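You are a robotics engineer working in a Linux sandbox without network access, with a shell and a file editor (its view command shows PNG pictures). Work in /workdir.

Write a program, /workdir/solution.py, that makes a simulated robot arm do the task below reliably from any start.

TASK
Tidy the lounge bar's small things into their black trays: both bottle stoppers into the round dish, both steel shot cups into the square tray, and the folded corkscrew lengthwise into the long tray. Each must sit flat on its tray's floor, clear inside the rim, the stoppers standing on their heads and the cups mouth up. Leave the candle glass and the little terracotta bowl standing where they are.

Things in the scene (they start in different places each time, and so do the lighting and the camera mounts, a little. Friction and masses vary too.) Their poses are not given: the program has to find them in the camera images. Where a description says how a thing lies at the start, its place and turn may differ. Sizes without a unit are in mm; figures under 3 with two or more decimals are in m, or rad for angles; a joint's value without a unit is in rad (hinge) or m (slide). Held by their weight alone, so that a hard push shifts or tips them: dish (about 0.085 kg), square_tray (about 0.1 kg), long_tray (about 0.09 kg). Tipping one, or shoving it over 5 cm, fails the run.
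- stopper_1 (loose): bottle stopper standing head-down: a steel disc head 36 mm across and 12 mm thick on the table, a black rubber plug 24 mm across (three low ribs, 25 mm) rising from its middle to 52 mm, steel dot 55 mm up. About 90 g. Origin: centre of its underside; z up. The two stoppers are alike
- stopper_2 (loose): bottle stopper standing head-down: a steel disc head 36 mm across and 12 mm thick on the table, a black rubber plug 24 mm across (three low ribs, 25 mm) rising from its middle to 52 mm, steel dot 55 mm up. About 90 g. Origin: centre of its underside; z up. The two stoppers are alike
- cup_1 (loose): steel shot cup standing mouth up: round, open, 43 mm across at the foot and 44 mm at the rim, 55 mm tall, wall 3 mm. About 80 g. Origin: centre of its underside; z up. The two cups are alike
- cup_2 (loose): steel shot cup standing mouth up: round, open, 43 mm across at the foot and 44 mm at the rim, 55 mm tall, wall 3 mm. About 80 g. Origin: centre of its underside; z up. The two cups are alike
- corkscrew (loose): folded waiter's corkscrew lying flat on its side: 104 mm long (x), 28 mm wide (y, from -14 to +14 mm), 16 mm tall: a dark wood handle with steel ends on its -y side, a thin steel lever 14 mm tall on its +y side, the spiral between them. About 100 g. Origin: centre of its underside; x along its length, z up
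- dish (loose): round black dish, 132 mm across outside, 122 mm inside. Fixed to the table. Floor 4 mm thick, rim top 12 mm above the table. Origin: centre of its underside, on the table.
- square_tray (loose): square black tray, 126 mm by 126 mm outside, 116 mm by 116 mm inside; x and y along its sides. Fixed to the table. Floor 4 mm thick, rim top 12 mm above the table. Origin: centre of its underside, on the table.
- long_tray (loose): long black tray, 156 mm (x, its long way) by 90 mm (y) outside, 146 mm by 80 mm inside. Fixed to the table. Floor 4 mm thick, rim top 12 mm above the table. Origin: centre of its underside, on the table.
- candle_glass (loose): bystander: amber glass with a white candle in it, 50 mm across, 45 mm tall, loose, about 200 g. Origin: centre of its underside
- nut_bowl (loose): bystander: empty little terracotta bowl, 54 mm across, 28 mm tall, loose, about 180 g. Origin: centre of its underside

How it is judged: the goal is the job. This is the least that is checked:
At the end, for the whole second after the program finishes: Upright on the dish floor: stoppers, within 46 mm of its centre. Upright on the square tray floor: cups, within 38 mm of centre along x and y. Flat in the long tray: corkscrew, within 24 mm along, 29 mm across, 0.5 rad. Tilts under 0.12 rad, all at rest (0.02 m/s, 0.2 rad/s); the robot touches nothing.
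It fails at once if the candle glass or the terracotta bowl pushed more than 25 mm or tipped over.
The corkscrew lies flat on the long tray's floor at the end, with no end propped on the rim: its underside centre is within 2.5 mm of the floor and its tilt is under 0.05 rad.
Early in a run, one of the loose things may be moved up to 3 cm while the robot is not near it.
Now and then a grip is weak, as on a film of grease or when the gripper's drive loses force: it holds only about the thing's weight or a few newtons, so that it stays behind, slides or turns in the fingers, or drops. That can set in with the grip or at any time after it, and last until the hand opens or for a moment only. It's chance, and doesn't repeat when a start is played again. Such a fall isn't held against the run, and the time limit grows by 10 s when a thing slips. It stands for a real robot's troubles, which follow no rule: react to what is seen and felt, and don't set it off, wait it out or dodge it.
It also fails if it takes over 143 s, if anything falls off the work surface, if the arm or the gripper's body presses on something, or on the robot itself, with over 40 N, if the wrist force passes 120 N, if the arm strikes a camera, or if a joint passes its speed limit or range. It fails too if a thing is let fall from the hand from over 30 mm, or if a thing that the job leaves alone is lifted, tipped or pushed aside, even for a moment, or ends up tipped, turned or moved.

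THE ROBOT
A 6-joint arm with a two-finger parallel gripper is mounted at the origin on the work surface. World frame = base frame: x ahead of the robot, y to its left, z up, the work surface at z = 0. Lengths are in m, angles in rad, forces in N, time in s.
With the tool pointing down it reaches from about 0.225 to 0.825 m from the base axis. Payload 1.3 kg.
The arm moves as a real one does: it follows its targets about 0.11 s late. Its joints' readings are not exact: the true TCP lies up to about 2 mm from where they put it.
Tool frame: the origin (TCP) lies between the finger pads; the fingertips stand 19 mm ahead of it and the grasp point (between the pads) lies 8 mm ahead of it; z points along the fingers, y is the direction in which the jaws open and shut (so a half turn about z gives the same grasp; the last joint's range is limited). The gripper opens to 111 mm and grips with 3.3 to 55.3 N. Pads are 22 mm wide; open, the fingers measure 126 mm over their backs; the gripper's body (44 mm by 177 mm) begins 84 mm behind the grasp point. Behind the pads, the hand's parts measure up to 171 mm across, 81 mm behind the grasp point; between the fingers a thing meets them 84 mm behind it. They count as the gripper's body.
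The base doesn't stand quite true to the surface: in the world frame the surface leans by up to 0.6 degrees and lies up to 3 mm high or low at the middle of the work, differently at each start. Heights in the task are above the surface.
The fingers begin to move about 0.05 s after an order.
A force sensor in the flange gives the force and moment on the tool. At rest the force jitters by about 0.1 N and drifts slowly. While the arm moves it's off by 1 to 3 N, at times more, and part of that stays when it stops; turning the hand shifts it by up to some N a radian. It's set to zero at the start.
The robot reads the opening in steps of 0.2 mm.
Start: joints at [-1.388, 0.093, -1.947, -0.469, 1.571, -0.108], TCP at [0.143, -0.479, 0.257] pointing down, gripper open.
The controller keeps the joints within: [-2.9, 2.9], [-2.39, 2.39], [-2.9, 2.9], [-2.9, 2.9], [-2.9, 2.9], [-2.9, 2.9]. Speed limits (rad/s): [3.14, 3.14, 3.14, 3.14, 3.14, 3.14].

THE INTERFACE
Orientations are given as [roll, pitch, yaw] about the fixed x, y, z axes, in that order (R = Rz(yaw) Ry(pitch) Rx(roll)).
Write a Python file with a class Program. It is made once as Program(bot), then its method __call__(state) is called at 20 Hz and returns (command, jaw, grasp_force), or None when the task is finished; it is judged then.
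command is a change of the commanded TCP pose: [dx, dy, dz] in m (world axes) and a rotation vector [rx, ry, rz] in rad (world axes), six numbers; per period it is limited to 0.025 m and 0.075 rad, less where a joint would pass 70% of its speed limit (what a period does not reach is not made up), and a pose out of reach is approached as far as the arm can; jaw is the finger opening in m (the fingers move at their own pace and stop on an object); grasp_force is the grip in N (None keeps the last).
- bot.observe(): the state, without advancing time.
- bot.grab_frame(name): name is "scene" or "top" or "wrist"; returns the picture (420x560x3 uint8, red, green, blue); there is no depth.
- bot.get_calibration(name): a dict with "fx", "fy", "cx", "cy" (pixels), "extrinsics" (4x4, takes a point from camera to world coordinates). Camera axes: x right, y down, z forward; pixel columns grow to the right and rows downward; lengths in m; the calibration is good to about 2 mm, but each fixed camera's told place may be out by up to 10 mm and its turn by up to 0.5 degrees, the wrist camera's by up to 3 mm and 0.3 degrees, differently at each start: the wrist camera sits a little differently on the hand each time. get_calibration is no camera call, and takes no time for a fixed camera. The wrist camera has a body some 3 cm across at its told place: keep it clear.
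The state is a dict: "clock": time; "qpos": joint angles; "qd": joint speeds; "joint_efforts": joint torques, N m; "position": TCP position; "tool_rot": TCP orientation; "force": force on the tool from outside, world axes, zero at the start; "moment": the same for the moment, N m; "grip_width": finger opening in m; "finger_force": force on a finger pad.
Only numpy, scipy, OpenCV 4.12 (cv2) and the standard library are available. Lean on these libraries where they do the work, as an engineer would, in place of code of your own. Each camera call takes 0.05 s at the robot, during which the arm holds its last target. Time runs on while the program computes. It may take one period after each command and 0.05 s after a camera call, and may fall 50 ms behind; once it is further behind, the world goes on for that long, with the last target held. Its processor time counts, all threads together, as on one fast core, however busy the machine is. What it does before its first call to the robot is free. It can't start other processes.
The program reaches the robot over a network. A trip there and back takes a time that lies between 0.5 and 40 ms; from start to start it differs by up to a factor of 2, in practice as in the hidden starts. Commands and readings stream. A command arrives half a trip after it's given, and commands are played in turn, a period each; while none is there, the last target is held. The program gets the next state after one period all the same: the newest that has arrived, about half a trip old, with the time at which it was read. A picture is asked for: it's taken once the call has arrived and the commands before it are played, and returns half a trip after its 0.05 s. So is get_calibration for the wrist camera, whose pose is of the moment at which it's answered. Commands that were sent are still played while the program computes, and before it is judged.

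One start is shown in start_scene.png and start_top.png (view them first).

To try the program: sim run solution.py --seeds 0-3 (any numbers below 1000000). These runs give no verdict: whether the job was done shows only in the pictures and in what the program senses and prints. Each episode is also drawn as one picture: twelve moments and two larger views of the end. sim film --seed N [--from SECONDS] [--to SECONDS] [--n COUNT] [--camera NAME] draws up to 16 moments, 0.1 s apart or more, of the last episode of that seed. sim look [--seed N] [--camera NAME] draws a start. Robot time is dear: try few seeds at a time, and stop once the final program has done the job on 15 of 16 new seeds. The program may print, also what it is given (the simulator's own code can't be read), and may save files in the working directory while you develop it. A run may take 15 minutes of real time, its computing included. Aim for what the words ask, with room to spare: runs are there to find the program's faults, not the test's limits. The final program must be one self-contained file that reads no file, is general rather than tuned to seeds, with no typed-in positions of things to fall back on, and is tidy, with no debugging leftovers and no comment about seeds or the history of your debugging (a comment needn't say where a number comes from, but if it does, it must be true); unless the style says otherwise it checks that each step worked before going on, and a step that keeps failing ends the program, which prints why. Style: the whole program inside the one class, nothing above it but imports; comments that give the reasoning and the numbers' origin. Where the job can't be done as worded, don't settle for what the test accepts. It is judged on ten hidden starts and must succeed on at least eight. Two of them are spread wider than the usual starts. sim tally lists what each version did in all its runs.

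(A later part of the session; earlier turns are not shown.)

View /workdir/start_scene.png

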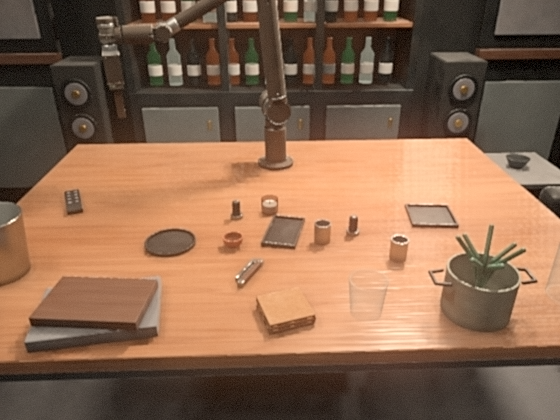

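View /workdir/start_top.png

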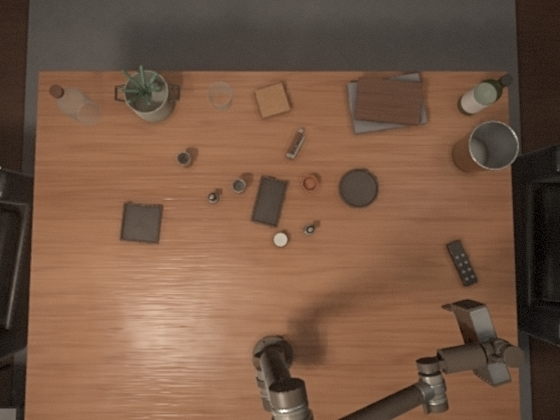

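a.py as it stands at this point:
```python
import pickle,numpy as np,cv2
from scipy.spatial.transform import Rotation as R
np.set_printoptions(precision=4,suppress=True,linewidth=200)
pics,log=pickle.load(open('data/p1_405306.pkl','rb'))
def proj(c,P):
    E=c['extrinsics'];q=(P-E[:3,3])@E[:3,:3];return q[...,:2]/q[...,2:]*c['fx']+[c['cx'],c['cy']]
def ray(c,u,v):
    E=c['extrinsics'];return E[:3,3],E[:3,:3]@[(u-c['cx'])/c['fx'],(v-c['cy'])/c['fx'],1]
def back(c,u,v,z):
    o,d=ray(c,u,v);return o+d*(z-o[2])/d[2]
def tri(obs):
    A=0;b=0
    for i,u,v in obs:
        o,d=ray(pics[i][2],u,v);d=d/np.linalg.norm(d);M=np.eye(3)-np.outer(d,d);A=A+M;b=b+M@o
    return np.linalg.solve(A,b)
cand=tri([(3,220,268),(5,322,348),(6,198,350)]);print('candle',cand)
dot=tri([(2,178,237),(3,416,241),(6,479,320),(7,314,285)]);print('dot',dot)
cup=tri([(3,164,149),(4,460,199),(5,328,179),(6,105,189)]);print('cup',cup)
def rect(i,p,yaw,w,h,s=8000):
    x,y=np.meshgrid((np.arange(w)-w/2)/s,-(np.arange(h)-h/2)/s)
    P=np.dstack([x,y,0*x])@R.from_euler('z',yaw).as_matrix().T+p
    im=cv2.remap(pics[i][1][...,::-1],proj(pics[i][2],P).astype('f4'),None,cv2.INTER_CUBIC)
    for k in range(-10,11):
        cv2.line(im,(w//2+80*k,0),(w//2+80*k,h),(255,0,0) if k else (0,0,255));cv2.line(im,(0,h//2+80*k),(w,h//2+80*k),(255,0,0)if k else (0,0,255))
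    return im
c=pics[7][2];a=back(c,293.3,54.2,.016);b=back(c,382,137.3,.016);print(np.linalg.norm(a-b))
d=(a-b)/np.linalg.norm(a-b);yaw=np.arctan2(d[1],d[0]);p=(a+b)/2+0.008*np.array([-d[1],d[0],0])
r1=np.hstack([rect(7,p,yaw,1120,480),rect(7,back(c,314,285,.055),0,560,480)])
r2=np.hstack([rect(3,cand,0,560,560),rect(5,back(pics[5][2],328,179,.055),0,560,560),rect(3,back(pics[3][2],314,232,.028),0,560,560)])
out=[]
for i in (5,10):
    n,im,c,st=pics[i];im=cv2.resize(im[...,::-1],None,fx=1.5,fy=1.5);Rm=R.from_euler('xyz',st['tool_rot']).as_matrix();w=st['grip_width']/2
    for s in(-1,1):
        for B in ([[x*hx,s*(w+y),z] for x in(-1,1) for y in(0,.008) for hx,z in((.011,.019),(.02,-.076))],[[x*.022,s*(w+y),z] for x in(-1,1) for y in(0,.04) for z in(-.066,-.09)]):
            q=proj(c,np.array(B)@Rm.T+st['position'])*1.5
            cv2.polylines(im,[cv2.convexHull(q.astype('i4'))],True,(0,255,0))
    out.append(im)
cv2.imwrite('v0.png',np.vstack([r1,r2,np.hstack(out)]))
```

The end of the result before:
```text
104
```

```bash
cd /workdir; cat > solution.py <<'E'
from types import SimpleNamespace

import cv2
import numpy as np
from scipy import ndimage, optimize, sparse
from scipy.sparse.csgraph import dijkstra
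from scipy.spatial import cKDTree
from scipy.spatial.transform import Rotation


class Program:
    """Puts the stoppers, the shot cups and the corkscrew into their trays.

    Things are found by drawing their models into a camera's view and moving the drawing
    until it correlates with the picture: roughly from the top camera, then exactly from the
    wrist. Each is carried low, slowly and around the others, so that a slip does little
    harm, is set down by touch, and counts as done only once it has been seen in its tray.

    A pose, of a thing or of the hand, is [x, y, z, yaw, pitch]; the hand points straight
    down at pitch 0. Units are m, rad, N and s. The steps are generators that yield one
    command a period.
    """

    class Failure(Exception):
        """A step that keeps failing; the message says why."""

    PERIOD = 0.05
    # Sizes from the task.
    TIP = 0.019             # fingertips ahead of the TCP
    PAD = 0.011             # half a pad's width
    FINGER = 0.0075         # a finger's thickness: (126 - 111) / 2 mm
    OPEN = 0.111
    FLOOR = 0.004           # the trays' floors
    RIM = 0.005             # the width of their rims
    # The surface may be 3 mm off, 5 mm more by its lean far out, and the TCP 2 mm.
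    HEIGHT_DOUBT = 0.010

    SURVEY_Z = 0.24         # the wrist camera takes in a tray and the things around it
    HOVER_Z = 0.11          # the fingertips pass 30 mm over a cup standing in its tray
    # Cups and stoppers are held by their top 24 mm, above their centres of mass, so that
    # they hang upright even in a weak grip.
    GRIP_DEPTH = 0.024
    # Lifted by this much, a thing that slid down to the fingertips still clears a 12 mm rim,
    # and one that fell out is below the fingers and is not dragged over by them.
    LIFT = 0.040
    CARRY_SPEED = 0.13      # a cup needs about 0.4 m/s to tip over the edge of its foot
    TRAVEL_SPEED = 0.40
    TURN_SPEED = 1.2        # a command may turn 1.5 rad/s
    GRIP_FORCE = 25.0       # the things weigh about 1 N
    TOUCH_FORCE = 4.0       # above the sensor's error of 1 to 3 N in motion
    SEEN = 0.6              # least correlation that counts as a sighting
    TRIES = 4

    def __init__(self, bot):
        cv2.setNumThreads(1)
        self.bot = bot
        self.kinds = self.describe_kinds()
        # Routes are planned on a 10 mm grid within reach; links of up to 23 mm give
        # sixteen headings.
        grid = np.mgrid[0.05:0.82:0.01, -0.75:0.75:0.01].reshape(2, -1).T
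        self.grid = grid[(np.hypot(*grid.T) > 0.25) & (np.hypot(*grid.T) < 0.81)]
        self.links = cKDTree(self.grid).query_pairs(0.023, output_type="ndarray").T
        self.things = []
        self.top_correction = np.eye(4)
        self.state = None
        self.target = None
        self.jaw = self.OPEN
        self.squeeze = self.GRIP_FORCE
        self.held_width = None
        self.steps = self.run()

    def __call__(self, state):
        self.state = state
        try:
            command = next(self.steps, None)
        except self.Failure as why:
            print("Stopped:", why)
            return None
        return None if command is None else (command, self.jaw, self.squeeze)

    # ------------------------------------------------------------------ the things

    @staticmethod
    def describe_kinds():
        """Each kind's outline (a box with half sides `half`, grown by `radius`) and looks.

        `faces` are convex patches, painted in order, with their shades in one channel of
        `take_view`. Steel walls mirror their surroundings, so only steel that faces up is
        drawn. Sizes (in mm here) are the task's; those of the corkscrew's parts, the
        stopper's dot and the candle's wax were measured in wrist pictures.
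        """
        turn = np.linspace(0, 2 * np.pi, 32, endpoint=False)

        def disc(radius, *heights):
            return np.array([[radius * np.cos(a), radius * np.sin(a), z]
                             for z in heights for a in turn]) / 1000

        def plate(x0, x1, y0, y1, z):
            return np.array([[x, y, z] for x in (x0, x1) for y in (y0, y1)]) / 1000

        def kind(name, channel, height, faces, radius=0, half=(0, 0), period=0.0, count=1,
                 home=None):
            return SimpleNamespace(
                name=name, channel=channel, height=height / 1000, faces=faces,
                radius=radius / 1000, half=np.array(half) / 1000, period=period, count=count,
                home=home, is_tray=channel == "grey")

        # The trays' grey ends some 2 mm inside their edges, where the wood's colour bleeds in.
        return [
            kind("dish", "grey", 12, [(disc(64, 12), 1)], radius=66),
            kind("square tray", "grey", 12, [(plate(-61, 61, -61, 61, 12), 1)],
                 half=(63, 63), period=np.pi / 2),
            kind("long tray", "grey", 12, [(plate(-76, 76, -43, 43, 12), 1)],
                 half=(78, 45), period=np.pi),
            kind("candle glass", "white", 45, [(disc(21, 31), 1)], radius=25),
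            kind("bowl", "red", 28, [(disc(27, 28), 1)], radius=27),
            kind("cup", "white", 55, [(disc(22, 55), 1), (disc(19, 55), 0.45)],
                 radius=22, count=2, home="square tray"),
            kind("stopper", "white", 55,
                 [(disc(18, 12), 0.8), (disc(12, 12, 52), 0.2), (disc(7.5, 55), 1)],
                 radius=18, count=2, home="dish"),
            kind("corkscrew", "white", 16,
                 [(plate(-29, 35, 1.5, 7, 11), 0.5), (plate(-35, 47, 8, 14, 14), 1),
                  (plate(37, 50, -1, 11, 15), 1), (plate(-40, 40, -14, -1, 16), 0.2),
                  (plate(-52, -40, -14, -1, 16), 1), (plate(40, 52, -14, -1, 16), 1)],
                 half=(52, 14), period=2 * np.pi, home="long tray"),
        ]

    @staticmethod
    def axes(pose):
        """Rotation matrix of a thing's pose."""
        return Rotation.from_euler("ZY", pose[3:]).as_matrix()

    def gap(self, thing, points):
        """Distance of points (x, y) from a thing's outline, negative inside it."""
        local = (points - thing.pose[:2]) @ self.axes(thing.pose)[:2, :2]
        over = np.abs(local) - thing.kind.half
        return (np.linalg.norm(np.maximum(over, 0), axis=-1)
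                + np.minimum(over.max(axis=-1), 0) - thing.kind.radius)

    @staticmethod
    def spread(poses, points):
        """Where points (x, y) of a moving frame lie at each of its poses."""
        placed = (points @ [1, 1j]) * np.exp(1j * poses[:, 3:4])
        return np.stack([placed.real, placed.imag], axis=-1) + poses[:, None, :2]

    def footprint(self, kind, poses):
        """Points that, grown by the kind's radius, cover its outline at each pose."""
        return self.spread(poses, np.mgrid[-1:1:9j, -1:1:2j].reshape(2, -1).T * kind.half)

    def others(self, thing):
        return [other for other in self.things if other is not thing]

    def home(self, thing):
        return next(tray for tray in self.things if tray.kind.name == thing.kind.home)

    def support(self, place):
        """Height at which a thing stands at this place: on a tray's floor or on the table."""
        on_tray = any(t.kind.is_tray and self.gap(t, place[:2]) < 0 for t in self.things)
        return self.FLOOR if on_tray else 0.0

    def is_home(self, thing):
        """Whether it was seen upright and at least 5 mm inside its rim, so flat on the floor."""
        tray = self.home(thing)
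        worst = self.gap(tray, self.footprint(thing.kind, thing.pose[None])).max()
        askew = thing.kind.period and abs(np.sin(thing.pose[3] - tray.pose[3])) > 0.2
        return not (thing.lost or askew) and worst + thing.kind.radius + self.RIM < -0.005

    # ------------------------------------------------------------------ seeing

    def take_view(self, camera):
        """A picture as three channels that ignore shadows, with its camera's geometry.

        The wood fills most of the picture, so medians give its brightness and colour.
        "grey" is the lack of its saturation (trays), "white" is brightness without colour
        (steel and wax) and "red" is a hue redder than the wood's (terracotta).
        """
        picture = self.bot.grab_frame(camera)
        lens = self.bot.get_calibration(camera)
        r, g, b = cv2.split(picture.astype(np.float32) + 4)
        wood = np.s_[80:340:6, 60:500:6]
        saturation = (r - b) / r
        warm, yellow = np.log(r / g), np.log(g / b)
        channels = {
            "grey": (0.75 - saturation / np.percentile(saturation[wood], 65)) / 0.35,
            "white": (b - 1.2 * np.maximum(r - b, 0)) / np.percentile(r[wood], 65),
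            "red": (warm - yellow * np.median(warm[wood]) / np.median(yellow[wood])) / 0.2,
        }
        view = SimpleNamespace(
            channels={name: np.clip(c, 0, 1).astype(np.float32) for name, c in channels.items()},
            focal=np.array([lens["fx"], lens["fy"]]), centre=np.array([lens["cx"], lens["cy"]]),
            frame=np.array(lens["extrinsics"]), clear=np.ones(r.shape, np.uint8))
        if camera == "top":
            view.frame = self.top_correction @ view.frame
        else:
            self.mask_hand(view)
        return view

    def mask_hand(self, view):
        """Leaves out the gripper's body (below row 345 of a wrist picture) and its fingers."""
        view.clear[345:] = 0
        hand = Rotation.from_euler("xyz", self.state["tool_rot"])
        inner = self.state["grip_width"] / 2
        for side in (-1, 1):
            finger = [[x, side * (inner + y), z] for x in (-0.014, 0.014)
                      for y in (-0.002, 0.010) for z in (-0.076, self.TIP)]
            self.mask(view, hand.apply(finger) + self.state["position"])

    def mask(self, view, points):
        outline = cv2.convexHull(self.project(view, points).astype(np.int32))
        cv2.fillConvexPoly(view.clear, outline, 0)

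    @staticmethod
    def project(view, points):
        seen = (points - view.frame[:3, 3]) @ view.frame[:3, :3]
        return seen[..., :2] / np.maximum(seen[..., 2:], 0.02) * view.focal + view.centre

    @staticmethod
    def unproject(view, pixel, z):
        ray = view.frame[:3, :3] @ np.append((pixel - view.centre) / view.focal, 1)
        return view.frame[:3, 3] + ray * (z - view.frame[2, 3]) / ray[2]

    @staticmethod
    def crop(image, corner, shape):
        """A window of the image, zero where it hangs over the edge."""
        shift = np.float32([[1, 0, -corner[0]], [0, 1, -corner[1]]])
        return cv2.warpAffine(image, shift, (int(shape[1]), int(shape[0])),
                              flags=cv2.INTER_NEAREST)

    def share_in_view(self, view, kind, pose):
        points = np.vstack([face for face, _ in kind.faces]) @ self.axes(pose).T + pose[:3]
        pixels = self.project(view, points)
        return ndimage.map_coordinates(view.clear, pixels.T[::-1], order=0).mean()

    def draw(self, view, kind, pose):
        """The model as the camera would see it, with 6 px around it, and the drawing's corner.

        It is painted three times as large and shrunk, so that it moves by parts of a pixel.
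        """
        axes = self.axes(pose)
        faces = [self.project(view, face @ axes.T + pose[:3]) for face, _ in kind.faces]
        faces = [np.clip(face, -200, 760) for face in faces]
        pixels = np.vstack(faces)
        corner = np.floor(pixels.min(axis=0)) - 6
        width, height = (np.ceil(pixels.max(axis=0)) + 7 - corner).astype(int)
        canvas = np.zeros((3 * height, 3 * width), np.uint8)
        for face, (_, shade) in zip(faces, kind.faces):
            outline = cv2.convexHull(np.int32(((face - corner) * 3 + 1) * 16))
            cv2.fillConvexPoly(canvas, outline, 255 * shade, shift=4)
        drawing = cv2.resize(canvas, (width, height), interpolation=cv2.INTER_AREA)
        return cv2.GaussianBlur(drawing.astype(np.float32) / 255, (5, 5), 0.7), corner

    def likeness(self, view, kind, pose):
        """Correlation of picture and model over the model and a 4 px border.

        A noise floor of 0.04 keeps faint patterns in the wood from scoring.
        """
        drawing, corner = self.draw(view, kind, pose)
        used = cv2.dilate(np.uint8(drawing > 0.05), np.ones((7, 7), np.uint8))
        used = (used & self.crop(view.clear, corner, drawing.shape)) > 0
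        if used.sum() < 30:
            return 0.0
        seen = self.crop(view.channels[kind.channel], corner, drawing.shape)
        cov = np.cov(drawing[used], seen[used])
        return cov[0, 1] / np.sqrt((cov[0, 0] + 1e-4) * (cov[1, 1] + 0.04 ** 2))

    def search(self, view, kind, pose, reach, yaws):
        """Slides the model, at each of the yaws, up to `reach` from the pose: (score, pose)."""
        top = pose[:3] + [0, 0, kind.height]
        pixel = self.project(view, top)
        span = int(reach * view.focal[0] / (view.frame[2, 3] - top[2])) + 1
        found = []
        for yaw in yaws:
            drawing, corner = self.draw(view, kind, np.r_[pose[:3], yaw, 0])
            window = self.crop(view.channels[kind.channel], corner - span,
                               np.add(drawing.shape, 2 * span))
            window *= self.crop(view.clear, corner - span, window.shape)
            # A faint checker pattern is the noise floor here.
            window[::2, ::2] += 0.1
            scores = cv2.matchTemplate(window, drawing, cv2.TM_CCOEFF_NORMED)
            _, score, _, best = cv2.minMaxLoc(scores)
            place = self.unproject(view, pixel + best - span, top[2])
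            found.append((score, np.r_[place[:2], pose[2], yaw, 0]))
        return max(found, key=lambda entry: entry[0])

    def polish(self, view, kind, pose):
        """Refines a pose to a part of a pixel: (score, pose)."""
        steps = np.diag([0.003, 0.003, 0, 0.08, 0])[[0, 1, 3] if kind.period else [0, 1]]
        start = np.zeros(len(steps))
        best = optimize.minimize(
            lambda v: -self.likeness(view, kind, pose + v @ steps), start, method="Nelder-Mead",
            options={"initial_simplex": np.vstack([start, np.eye(len(steps))]),
                     "xatol": 0.08, "fatol": 0.01, "maxfev": 90})
        return -best.fun, pose + best.x @ steps

    @staticmethod
    def all_yaws(kind):
        return np.arange(0, kind.period, np.pi / 12) if kind.period else [0.0]

    def find_things(self, view):
        """Names the blobs of the top picture: the best fits first, one thing to a place."""
        per_metre = view.focal[0] / view.frame[2, 3]
        fits = []
        for kind in self.kinds:
            # Steel, wax and trays are all grey blobs; a difference of Gaussians picks their size.
            image = view.channels["red" if kind.channel == "red" else "grey"]
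            sigma = (0.035 if kind.is_tray else 0.012) * per_metre
            blobs = (cv2.GaussianBlur(image, (0, 0), sigma)
                     - cv2.GaussianBlur(image, (0, 0), 1.8 * sigma))
            peaks = (blobs == cv2.dilate(blobs, np.ones((9, 9)))) & (blobs > 0.06)
            for pixel in np.argwhere(peaks)[:, ::-1]:
                x, y, _ = self.unproject(view, pixel, kind.height)
                # The job lies ahead of the robot and within its reach.
                if x > 0.12 and 0.2 < np.hypot(x, y) < 0.825:
                    score, pose = self.search(view, kind, np.array([x, y, 0, 0, 0]),
                                              0.015 + kind.half[0] / 2, self.all_yaws(kind))
                    if score > 0.5:
                        fits.append((*self.polish(view, kind, pose), kind))
        for score, pose, kind in sorted(fits, key=lambda fit: (not fit[2].is_tray, -fit[0])):
            wanted = sum(thing.kind is kind for thing in self.things) < kind.count
            free = all(self.gap(thing, pose[:2]) > 0.008 for thing in self.things)
            if wanted and free and score > self.SEEN:
                self.things.append(SimpleNamespace(kind=kind, pose=pose, score=score, tries=0,
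                                                   lost=False))
        return [kind.name for kind in self.kinds
                if sum(thing.kind is kind for thing in self.things) < kind.count]

    def track(self, view, thing, reach, yaws=None, least=None):
        """Looks for a thing near its last place and keeps what is found there, if anything."""
        kind = thing.kind
        # Steel things look alike, so the places where the others stand are left out.
        view = SimpleNamespace(**{**vars(view), "clear": view.clear.copy()})
        for other in self.others(thing):
            if not (kind.is_tray or other.kind.is_tray or other.lost):
                points = np.vstack([face for face, _ in other.kind.faces])
                self.mask(view, points @ self.axes(other.pose).T + other.pose[:3])
        pose = thing.pose
        if reach:
            _, pose = self.search(view, kind, pose, reach, pose[3:4] if yaws is None else yaws)
        if not kind.is_tray:
            pose = np.r_[pose[:2], self.support(pose), pose[3:]]
        score, pose = self.polish(view, kind, pose)
        if score < (least or self.SEEN) or self.share_in_view(view, kind, pose) < 0.45:
            return False
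        thing.pose, thing.score, thing.lost = pose, score, False
        return True

    def track_all(self, view, things):
        """Updates those in plain view and returns them. Any may have been moved by 30 mm."""
        return [thing for thing in things
                if self.share_in_view(view, thing.kind, thing.pose) > 0.9
                and self.track(view, thing, 0.04, least=0.75)]

    # ------------------------------------------------------------------ moving

    def step_to(self, pose):
        """The command that takes the hand's target to this pose."""
        turn = Rotation.from_matrix(self.axes(pose) @ self.axes(self.target).T)
        command = np.r_[pose[:3] - self.target[:3], turn.as_rotvec()]
        self.target = np.array(pose)
        return command

    def hand_pose(self):
        _, pitch, yaw = self.state["tool_rot"]
        position = self.state["position"]
        return np.r_[position, self.nearest_turn(yaw, self.bearing(position), 2 * np.pi), pitch]

    @staticmethod
    def bearing(place):
        return np.arctan2(place[1], place[0])

    @staticmethod
    def nearest_turn(angle, wanted, period):
        return angle + period * np.round((wanted - angle) / period)

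    def wait(self, seconds):
        for _ in range(round(seconds / self.PERIOD)):
            yield np.zeros(6)

    def settle(self):
        """Waits out the arm's lag, and then for its joints to come to rest."""
        yield from self.wait(0.25)
        for _ in range(12):
            if np.abs(self.state["qd"]).max() < 0.015:
                break
            yield np.zeros(6)

    def follow(self, path, speed, stop=None):
        """Runs along a path of poses with soft ends. Returns whether `stop` cut it short."""
        moves = np.diff(path, axis=0)
        # The last joint turns by the yaw less the base's swing, and must stay under 70% of
        # 3.14 rad/s, or the controller would drop part of a command.
        last_joint = moves[:, 3] - np.diff(self.bearing(path.T))
        needs = np.max([np.linalg.norm(moves[:, :3], axis=1) / speed,
                        np.linalg.norm(moves[:, 3:], axis=1) / self.TURN_SPEED,
                        np.abs(last_joint) / 1.7], axis=0)
        times = np.r_[0, np.cumsum(needs + 1e-9)]
        # Smoothing the even run over 0.35 s gives the ramps.
        ticks = np.arange(-2, times[-1] / self.PERIOD + 4) * self.PERIOD
        poses = np.column_stack([np.interp(ticks, times, column) for column in path.T])
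        for pose in ndimage.uniform_filter1d(poses, 7, axis=0, mode="nearest"):
            if stop and stop():
                return True
            yield self.step_to(pose)
        return False

    def move(self, pose, speed, stop=None):
        return (yield from self.follow(np.array([self.target, pose]), speed, stop))

    def move_z(self, z, speed, stop=None):
        return (yield from self.move(np.r_[self.target[:2], z, self.target[3:]], speed, stop))

    def travel(self, pose):
        """Takes the empty hand over the things, on an arc about the base, and checks it came."""
        if self.target[2] < self.HOVER_Z - 0.005:
            yield from self.move_z(self.HOVER_Z, 0.15)
        for _ in range(3):
            path = np.linspace(self.target, pose, 30)
            radius = np.linspace(np.hypot(*self.target[:2]), np.hypot(*pose[:2]), 30)
            angle = np.linspace(self.bearing(self.target), self.bearing(pose), 30)
            path[:, 0], path[:, 1] = radius * np.cos(angle), radius * np.sin(angle)
            yield from self.follow(path, self.TRAVEL_SPEED)
            yield from self.settle()
            if self.on_target():
                return
            # What the controller drops of a command is not made up: start from the reading.
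            yield from self.wait(0.4)
            self.target = self.hand_pose()
        raise self.Failure(f"the hand does not reach {np.round(pose[:3], 3)}")

    def on_target(self):
        error = np.abs(self.hand_pose() - self.target)
        return error[:3].max() < 0.0025 and error[3:].max() < 0.02

    def pressing(self, force):
        """A test for the tool being pushed up by `force` more than it is now."""
        rest = self.state["force"][2]
        return lambda: self.state["force"][2] - rest > force

    def touch_down(self, lowest, stop=None):
        """Sinks at 20 mm/s until something bears the hand, then takes the pressure off.

        Returns whether it touched before `lowest` was reached or `stop` came true.
        """
        forces = [self.state["force"][2]]
        while self.target[2] > lowest and not (stop and stop()):
            yield self.step_to(self.target - [0, 0, 0.001, 0, 0])
            if self.state["force"][2] - np.median(forces[-15:]) > self.TOUCH_FORCE:
                yield self.step_to(np.r_[self.target[:2], self.state["position"][2],
                                         self.target[3:]])
                return True
            forces.append(self.state["force"][2])
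        return False

    def set_jaw(self, width):
        """Moves the fingers and waits until they stand still, on a thing or at the width."""
        self.jaw = width
        yield from self.wait(0.2)
        for _ in range(20):
            before = self.state["grip_width"]
            yield from self.wait(0.1)
            if abs(self.state["grip_width"] - before) < 0.0005:
                break

    def dropped(self):
        """The fingers close further once the thing is out from between them."""
        return self.state["grip_width"] < self.held_width - 0.005

    # ------------------------------------------------------------------ planning

    @staticmethod
    def grip_width(kind):
        return {"cup": 0.044, "stopper": 0.025, "corkscrew": 0.028}[kind.name]

    def plan_hand(self, thing, pose, wanted_yaw):
        """The hand's yaw and opening that leave its fingers most room around a thing at `pose`.

        Yaws stay within 1.75 rad of straight out from the base, which covers every grasp and
        keeps the wrist camera away from the forearm.
        """
        ahead = self.bearing(pose)
        if thing.kind.period:
            yaws = self.nearest_turn(pose[3], ahead, np.pi) + np.array([-np.pi, 0, np.pi])
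            yaws = yaws[np.abs(yaws - ahead) < 1.75]
        else:
            yaws = ahead + np.linspace(-np.pi / 2, np.pi / 2, 25)
        width = self.grip_width(thing.kind)
        tips = max(thing.kind.height - self.GRIP_DEPTH, 0)
        poses = np.array([np.r_[pose[:3], yaw, 0] for yaw in yaws])
        options = []
        for play in (0.012, 0.009, 0.007, 0.005):
            fingers = self.spread(poses, np.array(
                [[x, side * (width / 2 + play + y)] for side in (-1, 1)
                 for x in (-self.PAD, 0, self.PAD) for y in (0, self.FINGER)]))
            room = np.full(len(yaws), 0.02)
            for other in self.others(thing):
                if other.kind.height + self.HEIGHT_DOUBT > tips:
                    gaps = self.gap(other, fingers)
                    if other.kind.is_tray:
                        gaps = np.abs(gaps + self.RIM / 2) - self.RIM / 2
                    room = np.minimum(room, gaps.min(axis=1))
            # Room on both sides of a finger counts first; spare room and little turning next.
            merit = np.minimum(room, play) + 0.3 * room - 0.001 * np.abs(yaws - wanted_yaw)
            options.append((merit.max(), yaws[merit.argmax()], width + 2 * play))
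        return max(options)

    def plan_slot(self, thing):
        """Where in its tray a thing goes, in the tray's own axes.

        A pair shares its tray with 15 mm or more between the two and to the rim. Each takes
        the place farthest from its twin, which leaves the nearer one free for the twin.
        """
        tray = self.home(thing)
        if thing.kind.count == 1:
            return np.zeros((1, 2))
        if tray.kind.period:
            slots = 0.021 * np.array([[1, 1], [1, -1], [-1, 1], [-1, -1]])
        else:
            turn = np.linspace(0, 2 * np.pi, 24, endpoint=False)
            slots = 0.026 * np.column_stack([np.cos(turn), np.sin(turn)])
        places = self.spread(tray.pose[None], slots)[0]
        gaps = [self.gap(other, places) for other in self.others(thing) if other.kind.home
                and (other.kind is thing.kind or self.gap(tray, other.pose[:2]) < 0)]
        return slots[[np.min(gaps, axis=0).argmax()]]

    def plan_route(self, thing, goal):
        """A path for the held thing: around the others, and over them only where it must."""
        reach = np.linalg.norm(thing.kind.half) + thing.kind.radius
        tray = self.home(thing)
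        cost = np.ones(len(self.grid))
        for other in self.others(thing):
            gaps = self.gap(other, self.grid) - reach
            if not other.kind.is_tray:
                cost += 20 * np.maximum(1 - gaps / 0.045, 0) ** 2
            elif other is not tray:
                # A thing that fell on a rim might topple, so other trays are skirted too.
                cost += 2 * np.clip(1 - gaps / 0.015, 0, 1)
        a, b = self.links
        weights = np.linalg.norm(self.grid[a] - self.grid[b], axis=1) * (cost[a] + cost[b])
        first, last = (np.linalg.norm(self.grid - end[:2], axis=1).argmin()
                       for end in (self.target, goal))
        _, towards = dijkstra(sparse.csr_matrix((weights, (a, b)), shape=(len(cost),) * 2),
                              directed=False, indices=last, return_predecessors=True)
        nodes = [first]
        while nodes[-1] != last:
            nodes.append(towards[nodes[-1]])
        line = np.vstack([[self.target[:2]] * 3, self.grid[nodes[1:-1]], [goal[:2]] * 3])
        line = ndimage.uniform_filter1d(line, 3, axis=0, mode="nearest")
        run = np.r_[0, np.cumsum(np.linalg.norm(np.diff(line, axis=0), axis=1) + 1e-9)]
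        even = np.linspace(0, run[-1], 120)
        path = np.linspace(self.target, goal, len(even))
        path[:, 0], path[:, 1] = (np.interp(even, run, column) for column in line.T)
        # Whatever it passes within 8 mm of, it clears by 20 mm, climbing at 2 in 1 for that.
        rise = np.zeros(len(even))
        for other in self.others(thing):
            gaps = self.gap(other, self.footprint(thing.kind, path)).min(axis=1)
            above = other.pose[2] + other.kind.height + 0.02 - self.LIFT
            rise = np.maximum(rise, np.where(gaps - thing.kind.radius < 0.008, above, 0))
        path[:, 2] += (rise - 2 * np.abs(even - even[:, None])).max(axis=1)
        return np.vstack([self.target, path, goal])

    # ------------------------------------------------------------------ the job

    def run(self):
        yield from self.survey()
        while True:
            left = [thing for thing in self.things if thing.kind.home and not self.is_home(thing)]
            hopeful = [thing for thing in left if thing.tries < self.TRIES]
            if not hopeful:
                break
            thing = min(hopeful, key=self.effort)
            thing.tries += 1
            trouble = yield from self.tidy(thing)
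            if trouble:
                print(f"{thing.kind.name}, try {thing.tries}: {trouble}")
        if left:
            names = ", ".join(thing.kind.name for thing in left)
            raise self.Failure(f"not in its tray after {self.TRIES} tries: {names}")
        print("All five things were seen in their trays.")

    def effort(self, thing):
        """Near things with room around them go first; the corkscrew needs most room on its way."""
        merit, _, _ = self.plan_hand(thing, thing.pose, self.bearing(thing.pose))
        return (np.linalg.norm(thing.pose[:2] - self.target[:2]) - 100 * merit
                + 10 * thing.kind.half[0] + 5 * thing.lost)

    def survey(self):
        """Finds everything from the top, then measures it from the wrist, above each tray."""
        for _ in range(self.TRIES):
            self.things = []
            missing = self.find_things(self.take_view("top"))
            # The arm sags at the start; by the end of this wait it reads as its target.
            yield from self.wait(0.6)
            if not missing:
                break
        else:
            raise self.Failure("the top camera does not show: " + ", ".join(missing))
        self.target = self.hand_pose()
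        trays = [thing for thing in self.things if thing.kind.is_tray]
        rough = np.array([thing.pose for thing in self.things])
        measured = np.zeros(len(rough), bool)
        for tray in sorted(trays, key=lambda tray: self.bearing(tray.pose)):
            # Half a metre out is the middle of the arm's reach.
            yaw = self.bearing(tray.pose)
            radius = (np.hypot(*tray.pose[:2]) + 0.5) / 2 - 0.04
            yield from self.travel(
                np.array([radius * np.cos(yaw), radius * np.sin(yaw), self.SURVEY_Z, yaw, 0]))
            view = self.take_view("wrist")
            if not self.track(view, tray, 0.05):
                raise self.Failure(f"the wrist camera does not show the {tray.kind.name}")
            seen = [tray] + self.track_all(view, self.others(tray))
            measured |= [any(thing is one for one in seen) for thing in self.things]
        # The top camera's told pose may put things 20 mm out. A soft loss lets a thing that
        # was moved meanwhile drop out of the fit of its shift and turn.
        exact = np.array([thing.pose[:2] for thing in self.things])[measured]

        def misfit(v):
            moved = self.spread(np.array([[v[0], v[1], 0, v[2]]]), rough[measured, :2])[0]
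            return (moved - exact).ravel()

        x, y, yaw = optimize.least_squares(misfit, np.zeros(3), loss="soft_l1", f_scale=0.002).x
        self.top_correction[:3] = np.c_[self.axes([0, 0, 0, yaw, 0]), [x, y, 0]]
        for thing, known in zip(self.things, measured):
            if not known:
                thing.pose[:3] = self.top_correction[:3] @ np.r_[thing.pose[:3], 1]

    def notice_moves(self):
        """Takes from the top camera only shifts beyond its own error of a few millimetres."""
        view = self.take_view("top")
        for thing in self.things:
            before = thing.pose
            if not (thing.kind.home and (thing.lost or self.is_home(thing))):
                self.track(view, thing, 0.04, least=0.88 if thing.kind.is_tray else 0.8)
                if np.linalg.norm(thing.pose[:2] - before[:2]) < 0.008:
                    thing.pose = before

    def look_for(self, thing):
        """Measures the thing under the hand, and its neighbours; backs off if it is not there."""
        view = self.take_view("wrist")
        thing.lost = not self.track(view, thing, 0.045, self.all_yaws(thing.kind))
        if thing.lost:
            self.jaw = self.OPEN
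            yield from self.travel(np.r_[self.target[:2], self.SURVEY_Z, self.target[3:]])
            view = self.take_view("wrist")
            self.track(view, thing, 0.15, self.all_yaws(thing.kind), least=0.7)
        self.track_all(view, self.others(thing))
        return not thing.lost

    def line_up(self, thing):
        """Hovers over the thing, ready to grip, until a look from there confirms its place."""
        for _ in range(3):
            _, yaw, opening = self.plan_hand(thing, thing.pose, self.bearing(thing.pose))
            self.jaw = 0.09     # keeps the fingers out of the way of the look
            yield from self.travel(np.r_[thing.pose[:2], self.HOVER_Z, yaw, 0])
            self.notice_moves()
            if not (yield from self.look_for(thing)):
                return False
            _, yaw, opening = self.plan_hand(thing, thing.pose, yaw)
            above = np.r_[thing.pose[:2], self.HOVER_Z, yaw, 0]
            if np.linalg.norm(above[:3] - self.target[:3]) < 0.015:
                self.jaw = opening
                yield from self.move(above, 0.1)
                return True
        return False

    def pick(self, thing):
        """Grips and lifts the thing under the hand. Returns what went wrong, if anything."""
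        opening = self.jaw
        tips = thing.kind.height - self.GRIP_DEPTH
        # The corkscrew is little taller than the doubt about the table's height, so there the
        # fingertips feel for the table and grip 2.5 mm above it.
        feel = tips < self.HEIGHT_DOUBT
        z = thing.pose[2] + self.TIP + max(tips, self.HEIGHT_DOUBT + 0.003)
        if (yield from self.move_z(z, 0.08, self.pressing(2 * self.TOUCH_FORCE))):
            return "the fingers met something on the way down"
        yield from self.settle()
        if feel:
            if not (yield from self.touch_down(self.TIP - self.HEIGHT_DOUBT - 0.008)):
                return "the fingers did not find the table"
            yield from self.move_z(self.target[2] + 0.0025, 0.05)
            yield from self.wait(0.15)
        yield from self.set_jaw(0.0)
        self.held_width = self.state["grip_width"]
        if abs(self.held_width - self.grip_width(thing.kind)) > 0.004:
            yield from self.set_jaw(opening)
            return f"the fingers closed to {self.held_width * 1000:.0f} mm"
        yield from self.move_z(self.target[2] + self.LIFT - thing.pose[2], 0.08)
        yield from self.settle()
        return "it slipped out as it was lifted" if self.dropped() else None

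    def place(self, thing):
        """Carries the held thing to its tray and sets it down. Returns what went wrong."""
        tray, slot = self.home(thing), self.plan_slot(thing)
        height = self.target[2]

        def goal():
            pose = np.r_[self.spread(tray.pose[None], slot)[0, 0], height, tray.pose[3:]]
            straight = self.target[3] - self.bearing(self.target) + self.bearing(pose)
            _, pose[3], opening = self.plan_hand(thing, pose, straight)
            return pose, opening

        route = self.plan_route(thing, goal()[0])
        yield from self.follow(route, self.CARRY_SPEED, self.dropped)
        thing.pose = np.r_[self.state["position"][:2], 0, self.target[3], 0]
        yield from self.settle()
        if self.dropped():
            return "it slipped out on the way"
        # A last look at the tray, past the held thing, in case it has been moved.
        view = self.take_view("wrist")
        half = thing.kind.half + thing.kind.radius + 0.004
        box = np.mgrid[-1:1:2j, -1:1:2j, 0:1:2j].reshape(3, -1).T * [*half, thing.kind.height]
        self.mask(view, box @ self.axes(self.target).T + [*self.target[:2], self.LIFT])
        self.track(view, tray, 0, least=0.8)
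        pose, opening = goal()
        yield from self.move(pose, 0.06, self.dropped)
        thing.pose = np.r_[self.target[:2], self.FLOOR, self.target[3], 0]
        landing = height - self.LIFT + self.FLOOR
        touched = yield from self.touch_down(landing - self.HEIGHT_DOUBT - 0.008, self.dropped)
        if self.dropped():
            return "it slipped out over the tray"
        yield from self.wait(0.1)
        yield from self.set_jaw(opening)
        return None if touched else "the tray's floor was not felt"

    def tidy(self, thing):
        """One try at putting a thing in its tray. Returns what went wrong, if anything."""
        if not (yield from self.line_up(thing)):
            return "it is not to be seen the right way up"
        trouble = (yield from self.pick(thing)) or (yield from self.place(thing))
        yield from self.move_z(self.HOVER_Z, 0.12)
        self.jaw = 0.09
        yield from self.travel(np.r_[thing.pose[:2], self.HOVER_Z, self.target[3], 0])
        yield from self.look_for(thing)
        return trouble or (None if self.is_home(thing) else "it is not clear inside the rim")
E
cat > off.py <<'E'
import pickle,numpy as np,cv2,time,sys
from solution import Program
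np.set_printoptions(precision=4,suppress=True,linewidth=200)
pics,log=pickle.load(open('data/p1_405306.pkl','rb'))
class Bot:
    def grab_frame(s,n): return s.im
    def get_calibration(s,n): return s.c
b=Bot(); P=Program(b); out=[]; S={}; L=[]
for s in range(80):
    b.im=cv2.imread(f'looks/top_{s}.png')[...,::-1].copy(); b.c=pics[0][2]
    P.things=[]; t=time.process_time(); v=P.take_view('top')
    fits=[]; pol=Program.polish
    def rec(view,k,p):
        r=pol(P,view,k,p); fits.append((*r,k)); return r
    P.polish=rec
    m=P.find_things(v); t=time.process_time()-t
    im=b.im[...,::-1].copy(); msg=''
    for th in P.things:
        S.setdefault(th.kind.name,[]).append(th.score); L.append(th.pose[:2])
        u=P.project(v,th.pose[:3]).astype(int); cv2.putText(im,th.kind.name[:3],(u[0]+5,u[1]-7),0,.4,(255,255,255))
        for sc,p,k in fits:
            d=np.linalg.norm(p[:2]-th.pose[:2])
            if k is not th.kind and k.is_tray==th.kind.is_tray and d<.02 and sc>th.score-.04: msg+=f' [{th.kind.name} {th.score:.2f} vs kind {k.name} {sc:.2f}]'
            if k is th.kind and all(P.gap(o,p[:2])>.008 for o in P.things) and sc>th.score-.15: msg+=f' [{k.name} {th.score:.2f} vs place {p[:2]} {sc:.2f}]'
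    if m or msg or s<2: print(s,m,round(t,2),msg)
    out.append(im[110:290,90:490])
for k,v in S.items(): print(k,np.percentile(v,[0,5,50,100]))
L=np.array(L);print(L.min(0),L.max(0),np.hypot(*L.T).min(),np.hypot(*L.T).max())
cv2.imwrite('v0.png',np.vstack([np.hstack(out[i:i+4]) for i in range(24,64,4)]))
del P.polish
b.im,b.c=pics[0][1:3];P.things=[];P.find_things(P.take_view('top'))
for th in P.things: print(th.kind.name,th.pose,round(th.score,2))
for n,b.im,b.c,P.state in pics:
    if n=='wrist':
        t=time.process_time();seen=P.track_all(P.take_view(n),P.things);print('--',time.process_time()-t)
        for th in seen: print(th.kind.name,th.pose,round(th.score,2))
E
OMP_NUM_THREADS=1 python3 off.py
```

View /workdir/v0.png

```text
0 [] 0.92 
1 [] 0.87  [square tray 0.82 vs kind dish 0.83]
2 [] 0.86  [cup 0.87 vs kind candle glass 0.84]
3 [] 0.85  [square tray 0.87 vs kind dish 0.85]
4 [] 0.92  [dish 0.83 vs kind square tray 0.83] [square tray 0.71 vs kind dish 0.80] [cup 0.92 vs kind candle glass 0.89]
5 [] 1.0  [dish 0.83 vs kind square tray 0.83] [square tray 0.69 vs kind dish 0.79] [cup 0.90 vs kind bowl 0.88] [cup 0.89 vs kind bowl 0.87]
6 [] 0.86  [dish 0.82 vs kind square tray 0.79] [square tray 0.71 vs kind dish 0.81] [cup 0.84 vs kind candle glass 0.89] [cup 0.84 vs kind bowl 0.90] [cup 0.84 vs place [ 0.6986 -0.2798] 0.70]
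8 [] 0.85  [square tray 0.84 vs kind dish 0.83]
9 [] 0.87  [square tray 0.84 vs kind dish 0.83] [cup 0.81 vs place [ 0.701  -0.2928] 0.71]
10 [] 0.98  [square tray 0.76 vs kind dish 0.81]
11 [] 0.91  [square tray 0.83 vs kind dish 0.82] [cup 0.91 vs kind candle glass 0.87] [cup 0.91 vs kind candle glass 0.89]
16 [] 0.84  [square tray 0.85 vs kind dish 0.83]
17 [] 0.9  [square tray 0.66 vs kind dish 0.75] [cup 0.85 vs place [ 0.7051 -0.2799] 0.70] [stopper 0.73 vs place [ 0.7151 -0.2871] 0.61]
18 [] 0.89  [square tray 0.83 vs kind dish 0.83] [cup 0.91 vs kind candle glass 0.90]
20 [] 0.91  [square tray 0.63 vs kind dish 0.67]
21 [] 0.79  [dish 0.80 vs kind square tray 0.77] [square tray 0.68 vs kind dish 0.77] [stopper 0.73 vs place [ 0.7356 -0.2783] 0.59]
22 [] 0.89  [square tray 0.87 vs kind dish 0.84]
25 [] 0.89  [dish 0.82 vs kind square tray 0.78] [square tray 0.72 vs kind dish 0.81] [cup 0.88 vs kind bowl 0.84]
26 [] 0.8  [dish 0.83 vs kind square tray 0.83] [square tray 0.69 vs kind dish 0.78] [cup 0.88 vs kind candle glass 0.85]
28 [] 0.9  [square tray 0.87 vs kind dish 0.84]
30 [] 0.94  [square tray 0.86 vs kind dish 0.84]
31 [] 0.85  [square tray 0.83 vs kind dish 0.83]
32 [] 0.81  [square tray 0.85 vs kind dish 0.83]
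34 [] 0.68  [dish 0.82 vs kind square tray 0.81] [square tray 0.67 vs kind dish 0.75]
35 [] 0.66  [dish 0.81 vs kind square tray 0.77] [square tray 0.66 vs kind dish 0.74] [cup 0.85 vs place [ 0.7169 -0.2888] 0.72] [cup 0.83 vs kind candle glass 0.84] [cup 0.83 vs place [ 0.7169 -0.2888] 0.72]
36 [] 0.87  [square tray 0.87 vs kind dish 0.85]
37 [] 0.85  [cup 0.78 vs place [ 0.731  -0.2734] 0.69] [cup 0.78 vs place [ 0.3348 -0.5858] 0.63] [cup 0.76 vs place [ 0.731  -0.2734] 0.69] [cup 0.76 vs place [ 0.3348 -0.5858] 0.63] [cup 0.76 vs place [ 0.1136 -0.6537] 0.61]
38 [] 0.77  [dish 0.82 vs kind square tray 0.79] [square tray 0.69 vs kind dish 0.79]
39 [] 0.85  [square tray 0.88 vs kind dish 0.84]
40 [] 0.84  [square tray 0.82 vs kind dish 0.83]
41 [] 0.8  [square tray 0.86 vs kind dish 0.84]
42 [] 0.84  [square tray 0.88 vs kind dish 0.85]
43 [] 0.84  [square tray 0.83 vs kind dish 0.83]
44 [] 0.8  [square tray 0.88 vs kind dish 0.84]
45 [] 0.84  [square tray 0.84 vs kind dish 0.84]
46 [] 0.85  [square tray 0.85 vs kind dish 0.84] [cup 0.91 vs kind bowl 0.89] [cup 0.89 vs kind bowl 0.89]
47 [] 0.8  [square tray 0.85 vs kind dish 0.83]
49 [] 0.73  [square tray 0.68 vs kind dish 0.77]
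50 [] 0.86  [square tray 0.85 vs kind dish 0.84] [cup 0.87 vs place [ 0.7141 -0.2994] 0.73]
52 [] 0.93  [cup 0.93 vs kind bowl 0.89]
54 [] 0.78  [dish 0.82 vs kind square tray 0.81] [square tray 0.68 vs kind dish 0.77] [cup 0.88 vs kind candle glass 0.84]
55 [] 0.75  [dish 0.83 vs kind square tray 0.83] [square tray 0.72 vs kind dish 0.81] [cup 0.92 vs kind candle glass 0.90]
56 [] 0.89  [square tray 0.85 vs kind dish 0.84]
58 [] 0.78  [square tray 0.67 vs kind dish 0.78]
59 [] 0.82  [dish 0.83 vs kind square tray 0.81] [square tray 0.71 vs kind dish 0.81] [cup 0.92 vs kind candle glass 0.90] [cup 0.88 vs kind bowl 0.86] [stopper 0.79 vs kind bowl 0.76]
60 [] 0.92  [dish 0.84 vs kind square tray 0.83] [square tray 0.69 vs kind dish 0.78]
61 [] 0.85  [cup 0.90 vs kind bowl 0.87]
62 [] 0.85  [dish 0.83 vs kind square tray 0.82] [square tray 0.71 vs kind dish 0.80] [cup 0.92 vs kind candle glass 0.90] [cup 0.89 vs kind candle glass 0.90]
63 [] 0.77  [square tray 0.80 vs kind dish 0.82] [cup 0.90 vs kind candle glass 0.87] [cup 0.89 vs kind candle glass 0.87]
64 [] 0.84  [square tray 0.86 vs kind dish 0.83] [cup 0.91 vs kind bowl 0.90] [cup 0.90 vs kind bowl 0.90]
67 [] 0.79  [square tray 0.81 vs kind dish 0.82]
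68 [] 0.86  [dish 0.84 vs kind square tray 0.83] [square tray 0.69 vs kind dish 0.78] [cup 0.74 vs place [ 0.7341 -0.3029] 0.72] [cup 0.74 vs place [ 0.3342 -0.6091] 0.64]
69 [] 0.84  [square tray 0.84 vs kind dish 0.83] [cup 0.88 vs kind bowl 0.88] [cup 0.87 vs kind bowl 0.88]
70 [] 0.91  [square tray 0.88 vs kind dish 0.84]
71 ['square tray'] 0.73 
72 [] 0.66  [dish 0.83 vs kind square tray 0.82] [square tray 0.71 vs kind dish 0.81] [cup 0.82 vs place [ 0.7243 -0.3083] 0.68] [cup 0.75 vs place [ 0.7243 -0.3083] 0.68] [cup 0.75 vs place [ 0.3181 -0.5978] 0.63] [cup 0.75 vs place [ 0.2399 -0.6289] 0.61]
74 [] 0.91  [square tray 0.82 vs kind dish 0.83] [cup 0.69 vs place [ 0.7205 -0.2828] 0.68] [cup 0.69 vs place [ 0.3222 -0.5762] 0.60] [cup 0.69 vs place [ 0.2469 -0.6076] 0.59] [cup 0.69 vs place [ 0.1199 -0.6264] 0.62]
76 [] 0.9  [corkscrew 0.64 vs place [0.4739 0.0968] 0.50] [corkscrew 0.64 vs place [0.4739 0.0968] 0.50] [corkscrew 0.64 vs place [ 0.2917 -0.6016] 0.59] [corkscrew 0.64 vs place [ 0.2631 -0.6108] 0.61] [corkscrew 0.64 vs place [ 0.2184 -0.8179] 0.57]
78 [] 0.8  [square tray 0.84 vs kind dish 0.83] [cup 0.88 vs kind bowl 0.84]
79 [] 0.75  [square tray 0.77 vs kind dish 0.80]
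square tray [0.6312 0.6728 0.8499 0.9737]
dish [0.7016 0.7848 0.837  0.947 ]
long tray [0.6976 0.7562 0.8506 0.9406]
candle glass [0.9794 0.9849 0.9897 0.993 ]
corkscrew [0.6413 0.8916 0.9415 0.9675]
bowl [0.7456 0.8521 0.9327 0.976 ]
cup [0.6914 0.8233 0.9046 0.9532]
stopper [0.6863 0.7863 0.8627 0.9423]
[ 0.3218 -0.487 ] [0.7359 0.4982] 0.35763330480742356 0.8022416419827976
long tray [0.3893 0.4427 0.     2.8563 0.    ] 0.89
square tray [ 0.5448 -0.0597  0.      0.2024  0.    ] 0.87
dish [ 0.3879 -0.359   0.      0.      0.    ] 0.84
candle glass [0.3809 0.0553 0.     0.     0.    ] 0.99
corkscrew [ 0.5487 -0.2356  0.      0.5777  0.    ] 0.95
stopper [0.463  0.0717 0.     0.     0.    ] 0.92
cup [0.5328 0.1063 0.     0.     0.    ] 0.91
stopper [ 0.4241 -0.1802  0.      0.      0.    ] 0.9
bowl [ 0.4272 -0.0629  0.      0.      0.    ] 0.88
cup [0.6408 0.2583 0.     0.     0.    ] 0.83
-- 0.035994498999997404
dish [ 0.3947 -0.3551  0.      0.      0.    ] 0.98
corkscrew [ 0.552  -0.2315  0.      0.5763  0.    ] 0.91
stopper [ 0.4273 -0.1778  0.      0.      0.    ] 0.87
-- 0.05990662499999644
square tray [ 0.5494 -0.0559  0.      0.2024  0.    ] 0.99
candle glass [0.384  0.0568 0.     0.     0.    ] 0.96
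corkscrew [ 0.5518 -0.231   0.      0.575   0.    ] 0.96
stopper [0.4537 0.0847 0.     0.     0.    ] 0.91
cup [0.5337 0.1069 0.     0.     0.    ] 0.9
stopper [ 0.4274 -0.1776  0.      0.      0.    ] 0.89
bowl [ 0.4308 -0.0602  0.      0.      0.    ] 0.94
-- 0.043710373999999774
long tray [0.3928 0.4435 0.     2.8716 0.    ] 0.98
stopper [0.4541 0.0857 0.     0.     0.    ] 0.88
cup [0.5337 0.1085 0.     0.     0.    ] 0.83
bowl [ 0.4315 -0.0548  0.      0.      0.    ] 0.84
cup [0.6393 0.2604 0.     0.     0.    ] 0.87
-- 0.016869503000009445
stopper [0.4542 0.0846 0.     0.     0.    ] 0.88
cup [0.5342 0.1076 0.     0.     0.    ] 0.85
-- 0.04508204699999396
square tray [ 0.5502 -0.0559  0.      0.2024  0.    ] 0.98
cup [0.5346 0.1061 0.     0.     0.    ] 0.78
stopper [ 0.4281 -0.1777  0.      0.      0.    ] 0.87
-- 0.028660424999998213
corkscrew [ 0.5519 -0.232   0.      0.5736  0.    ] 0.94
stopper [ 0.4272 -0.1788  0.      0.      0.    ] 0.88
-- 0.052913391999993564
square tray [ 0.5502 -0.0575  0.      0.2049  0.    ] 0.88
corkscrew [ 0.5519 -0.232   0.      0.5736  0.    ] 0.95
```

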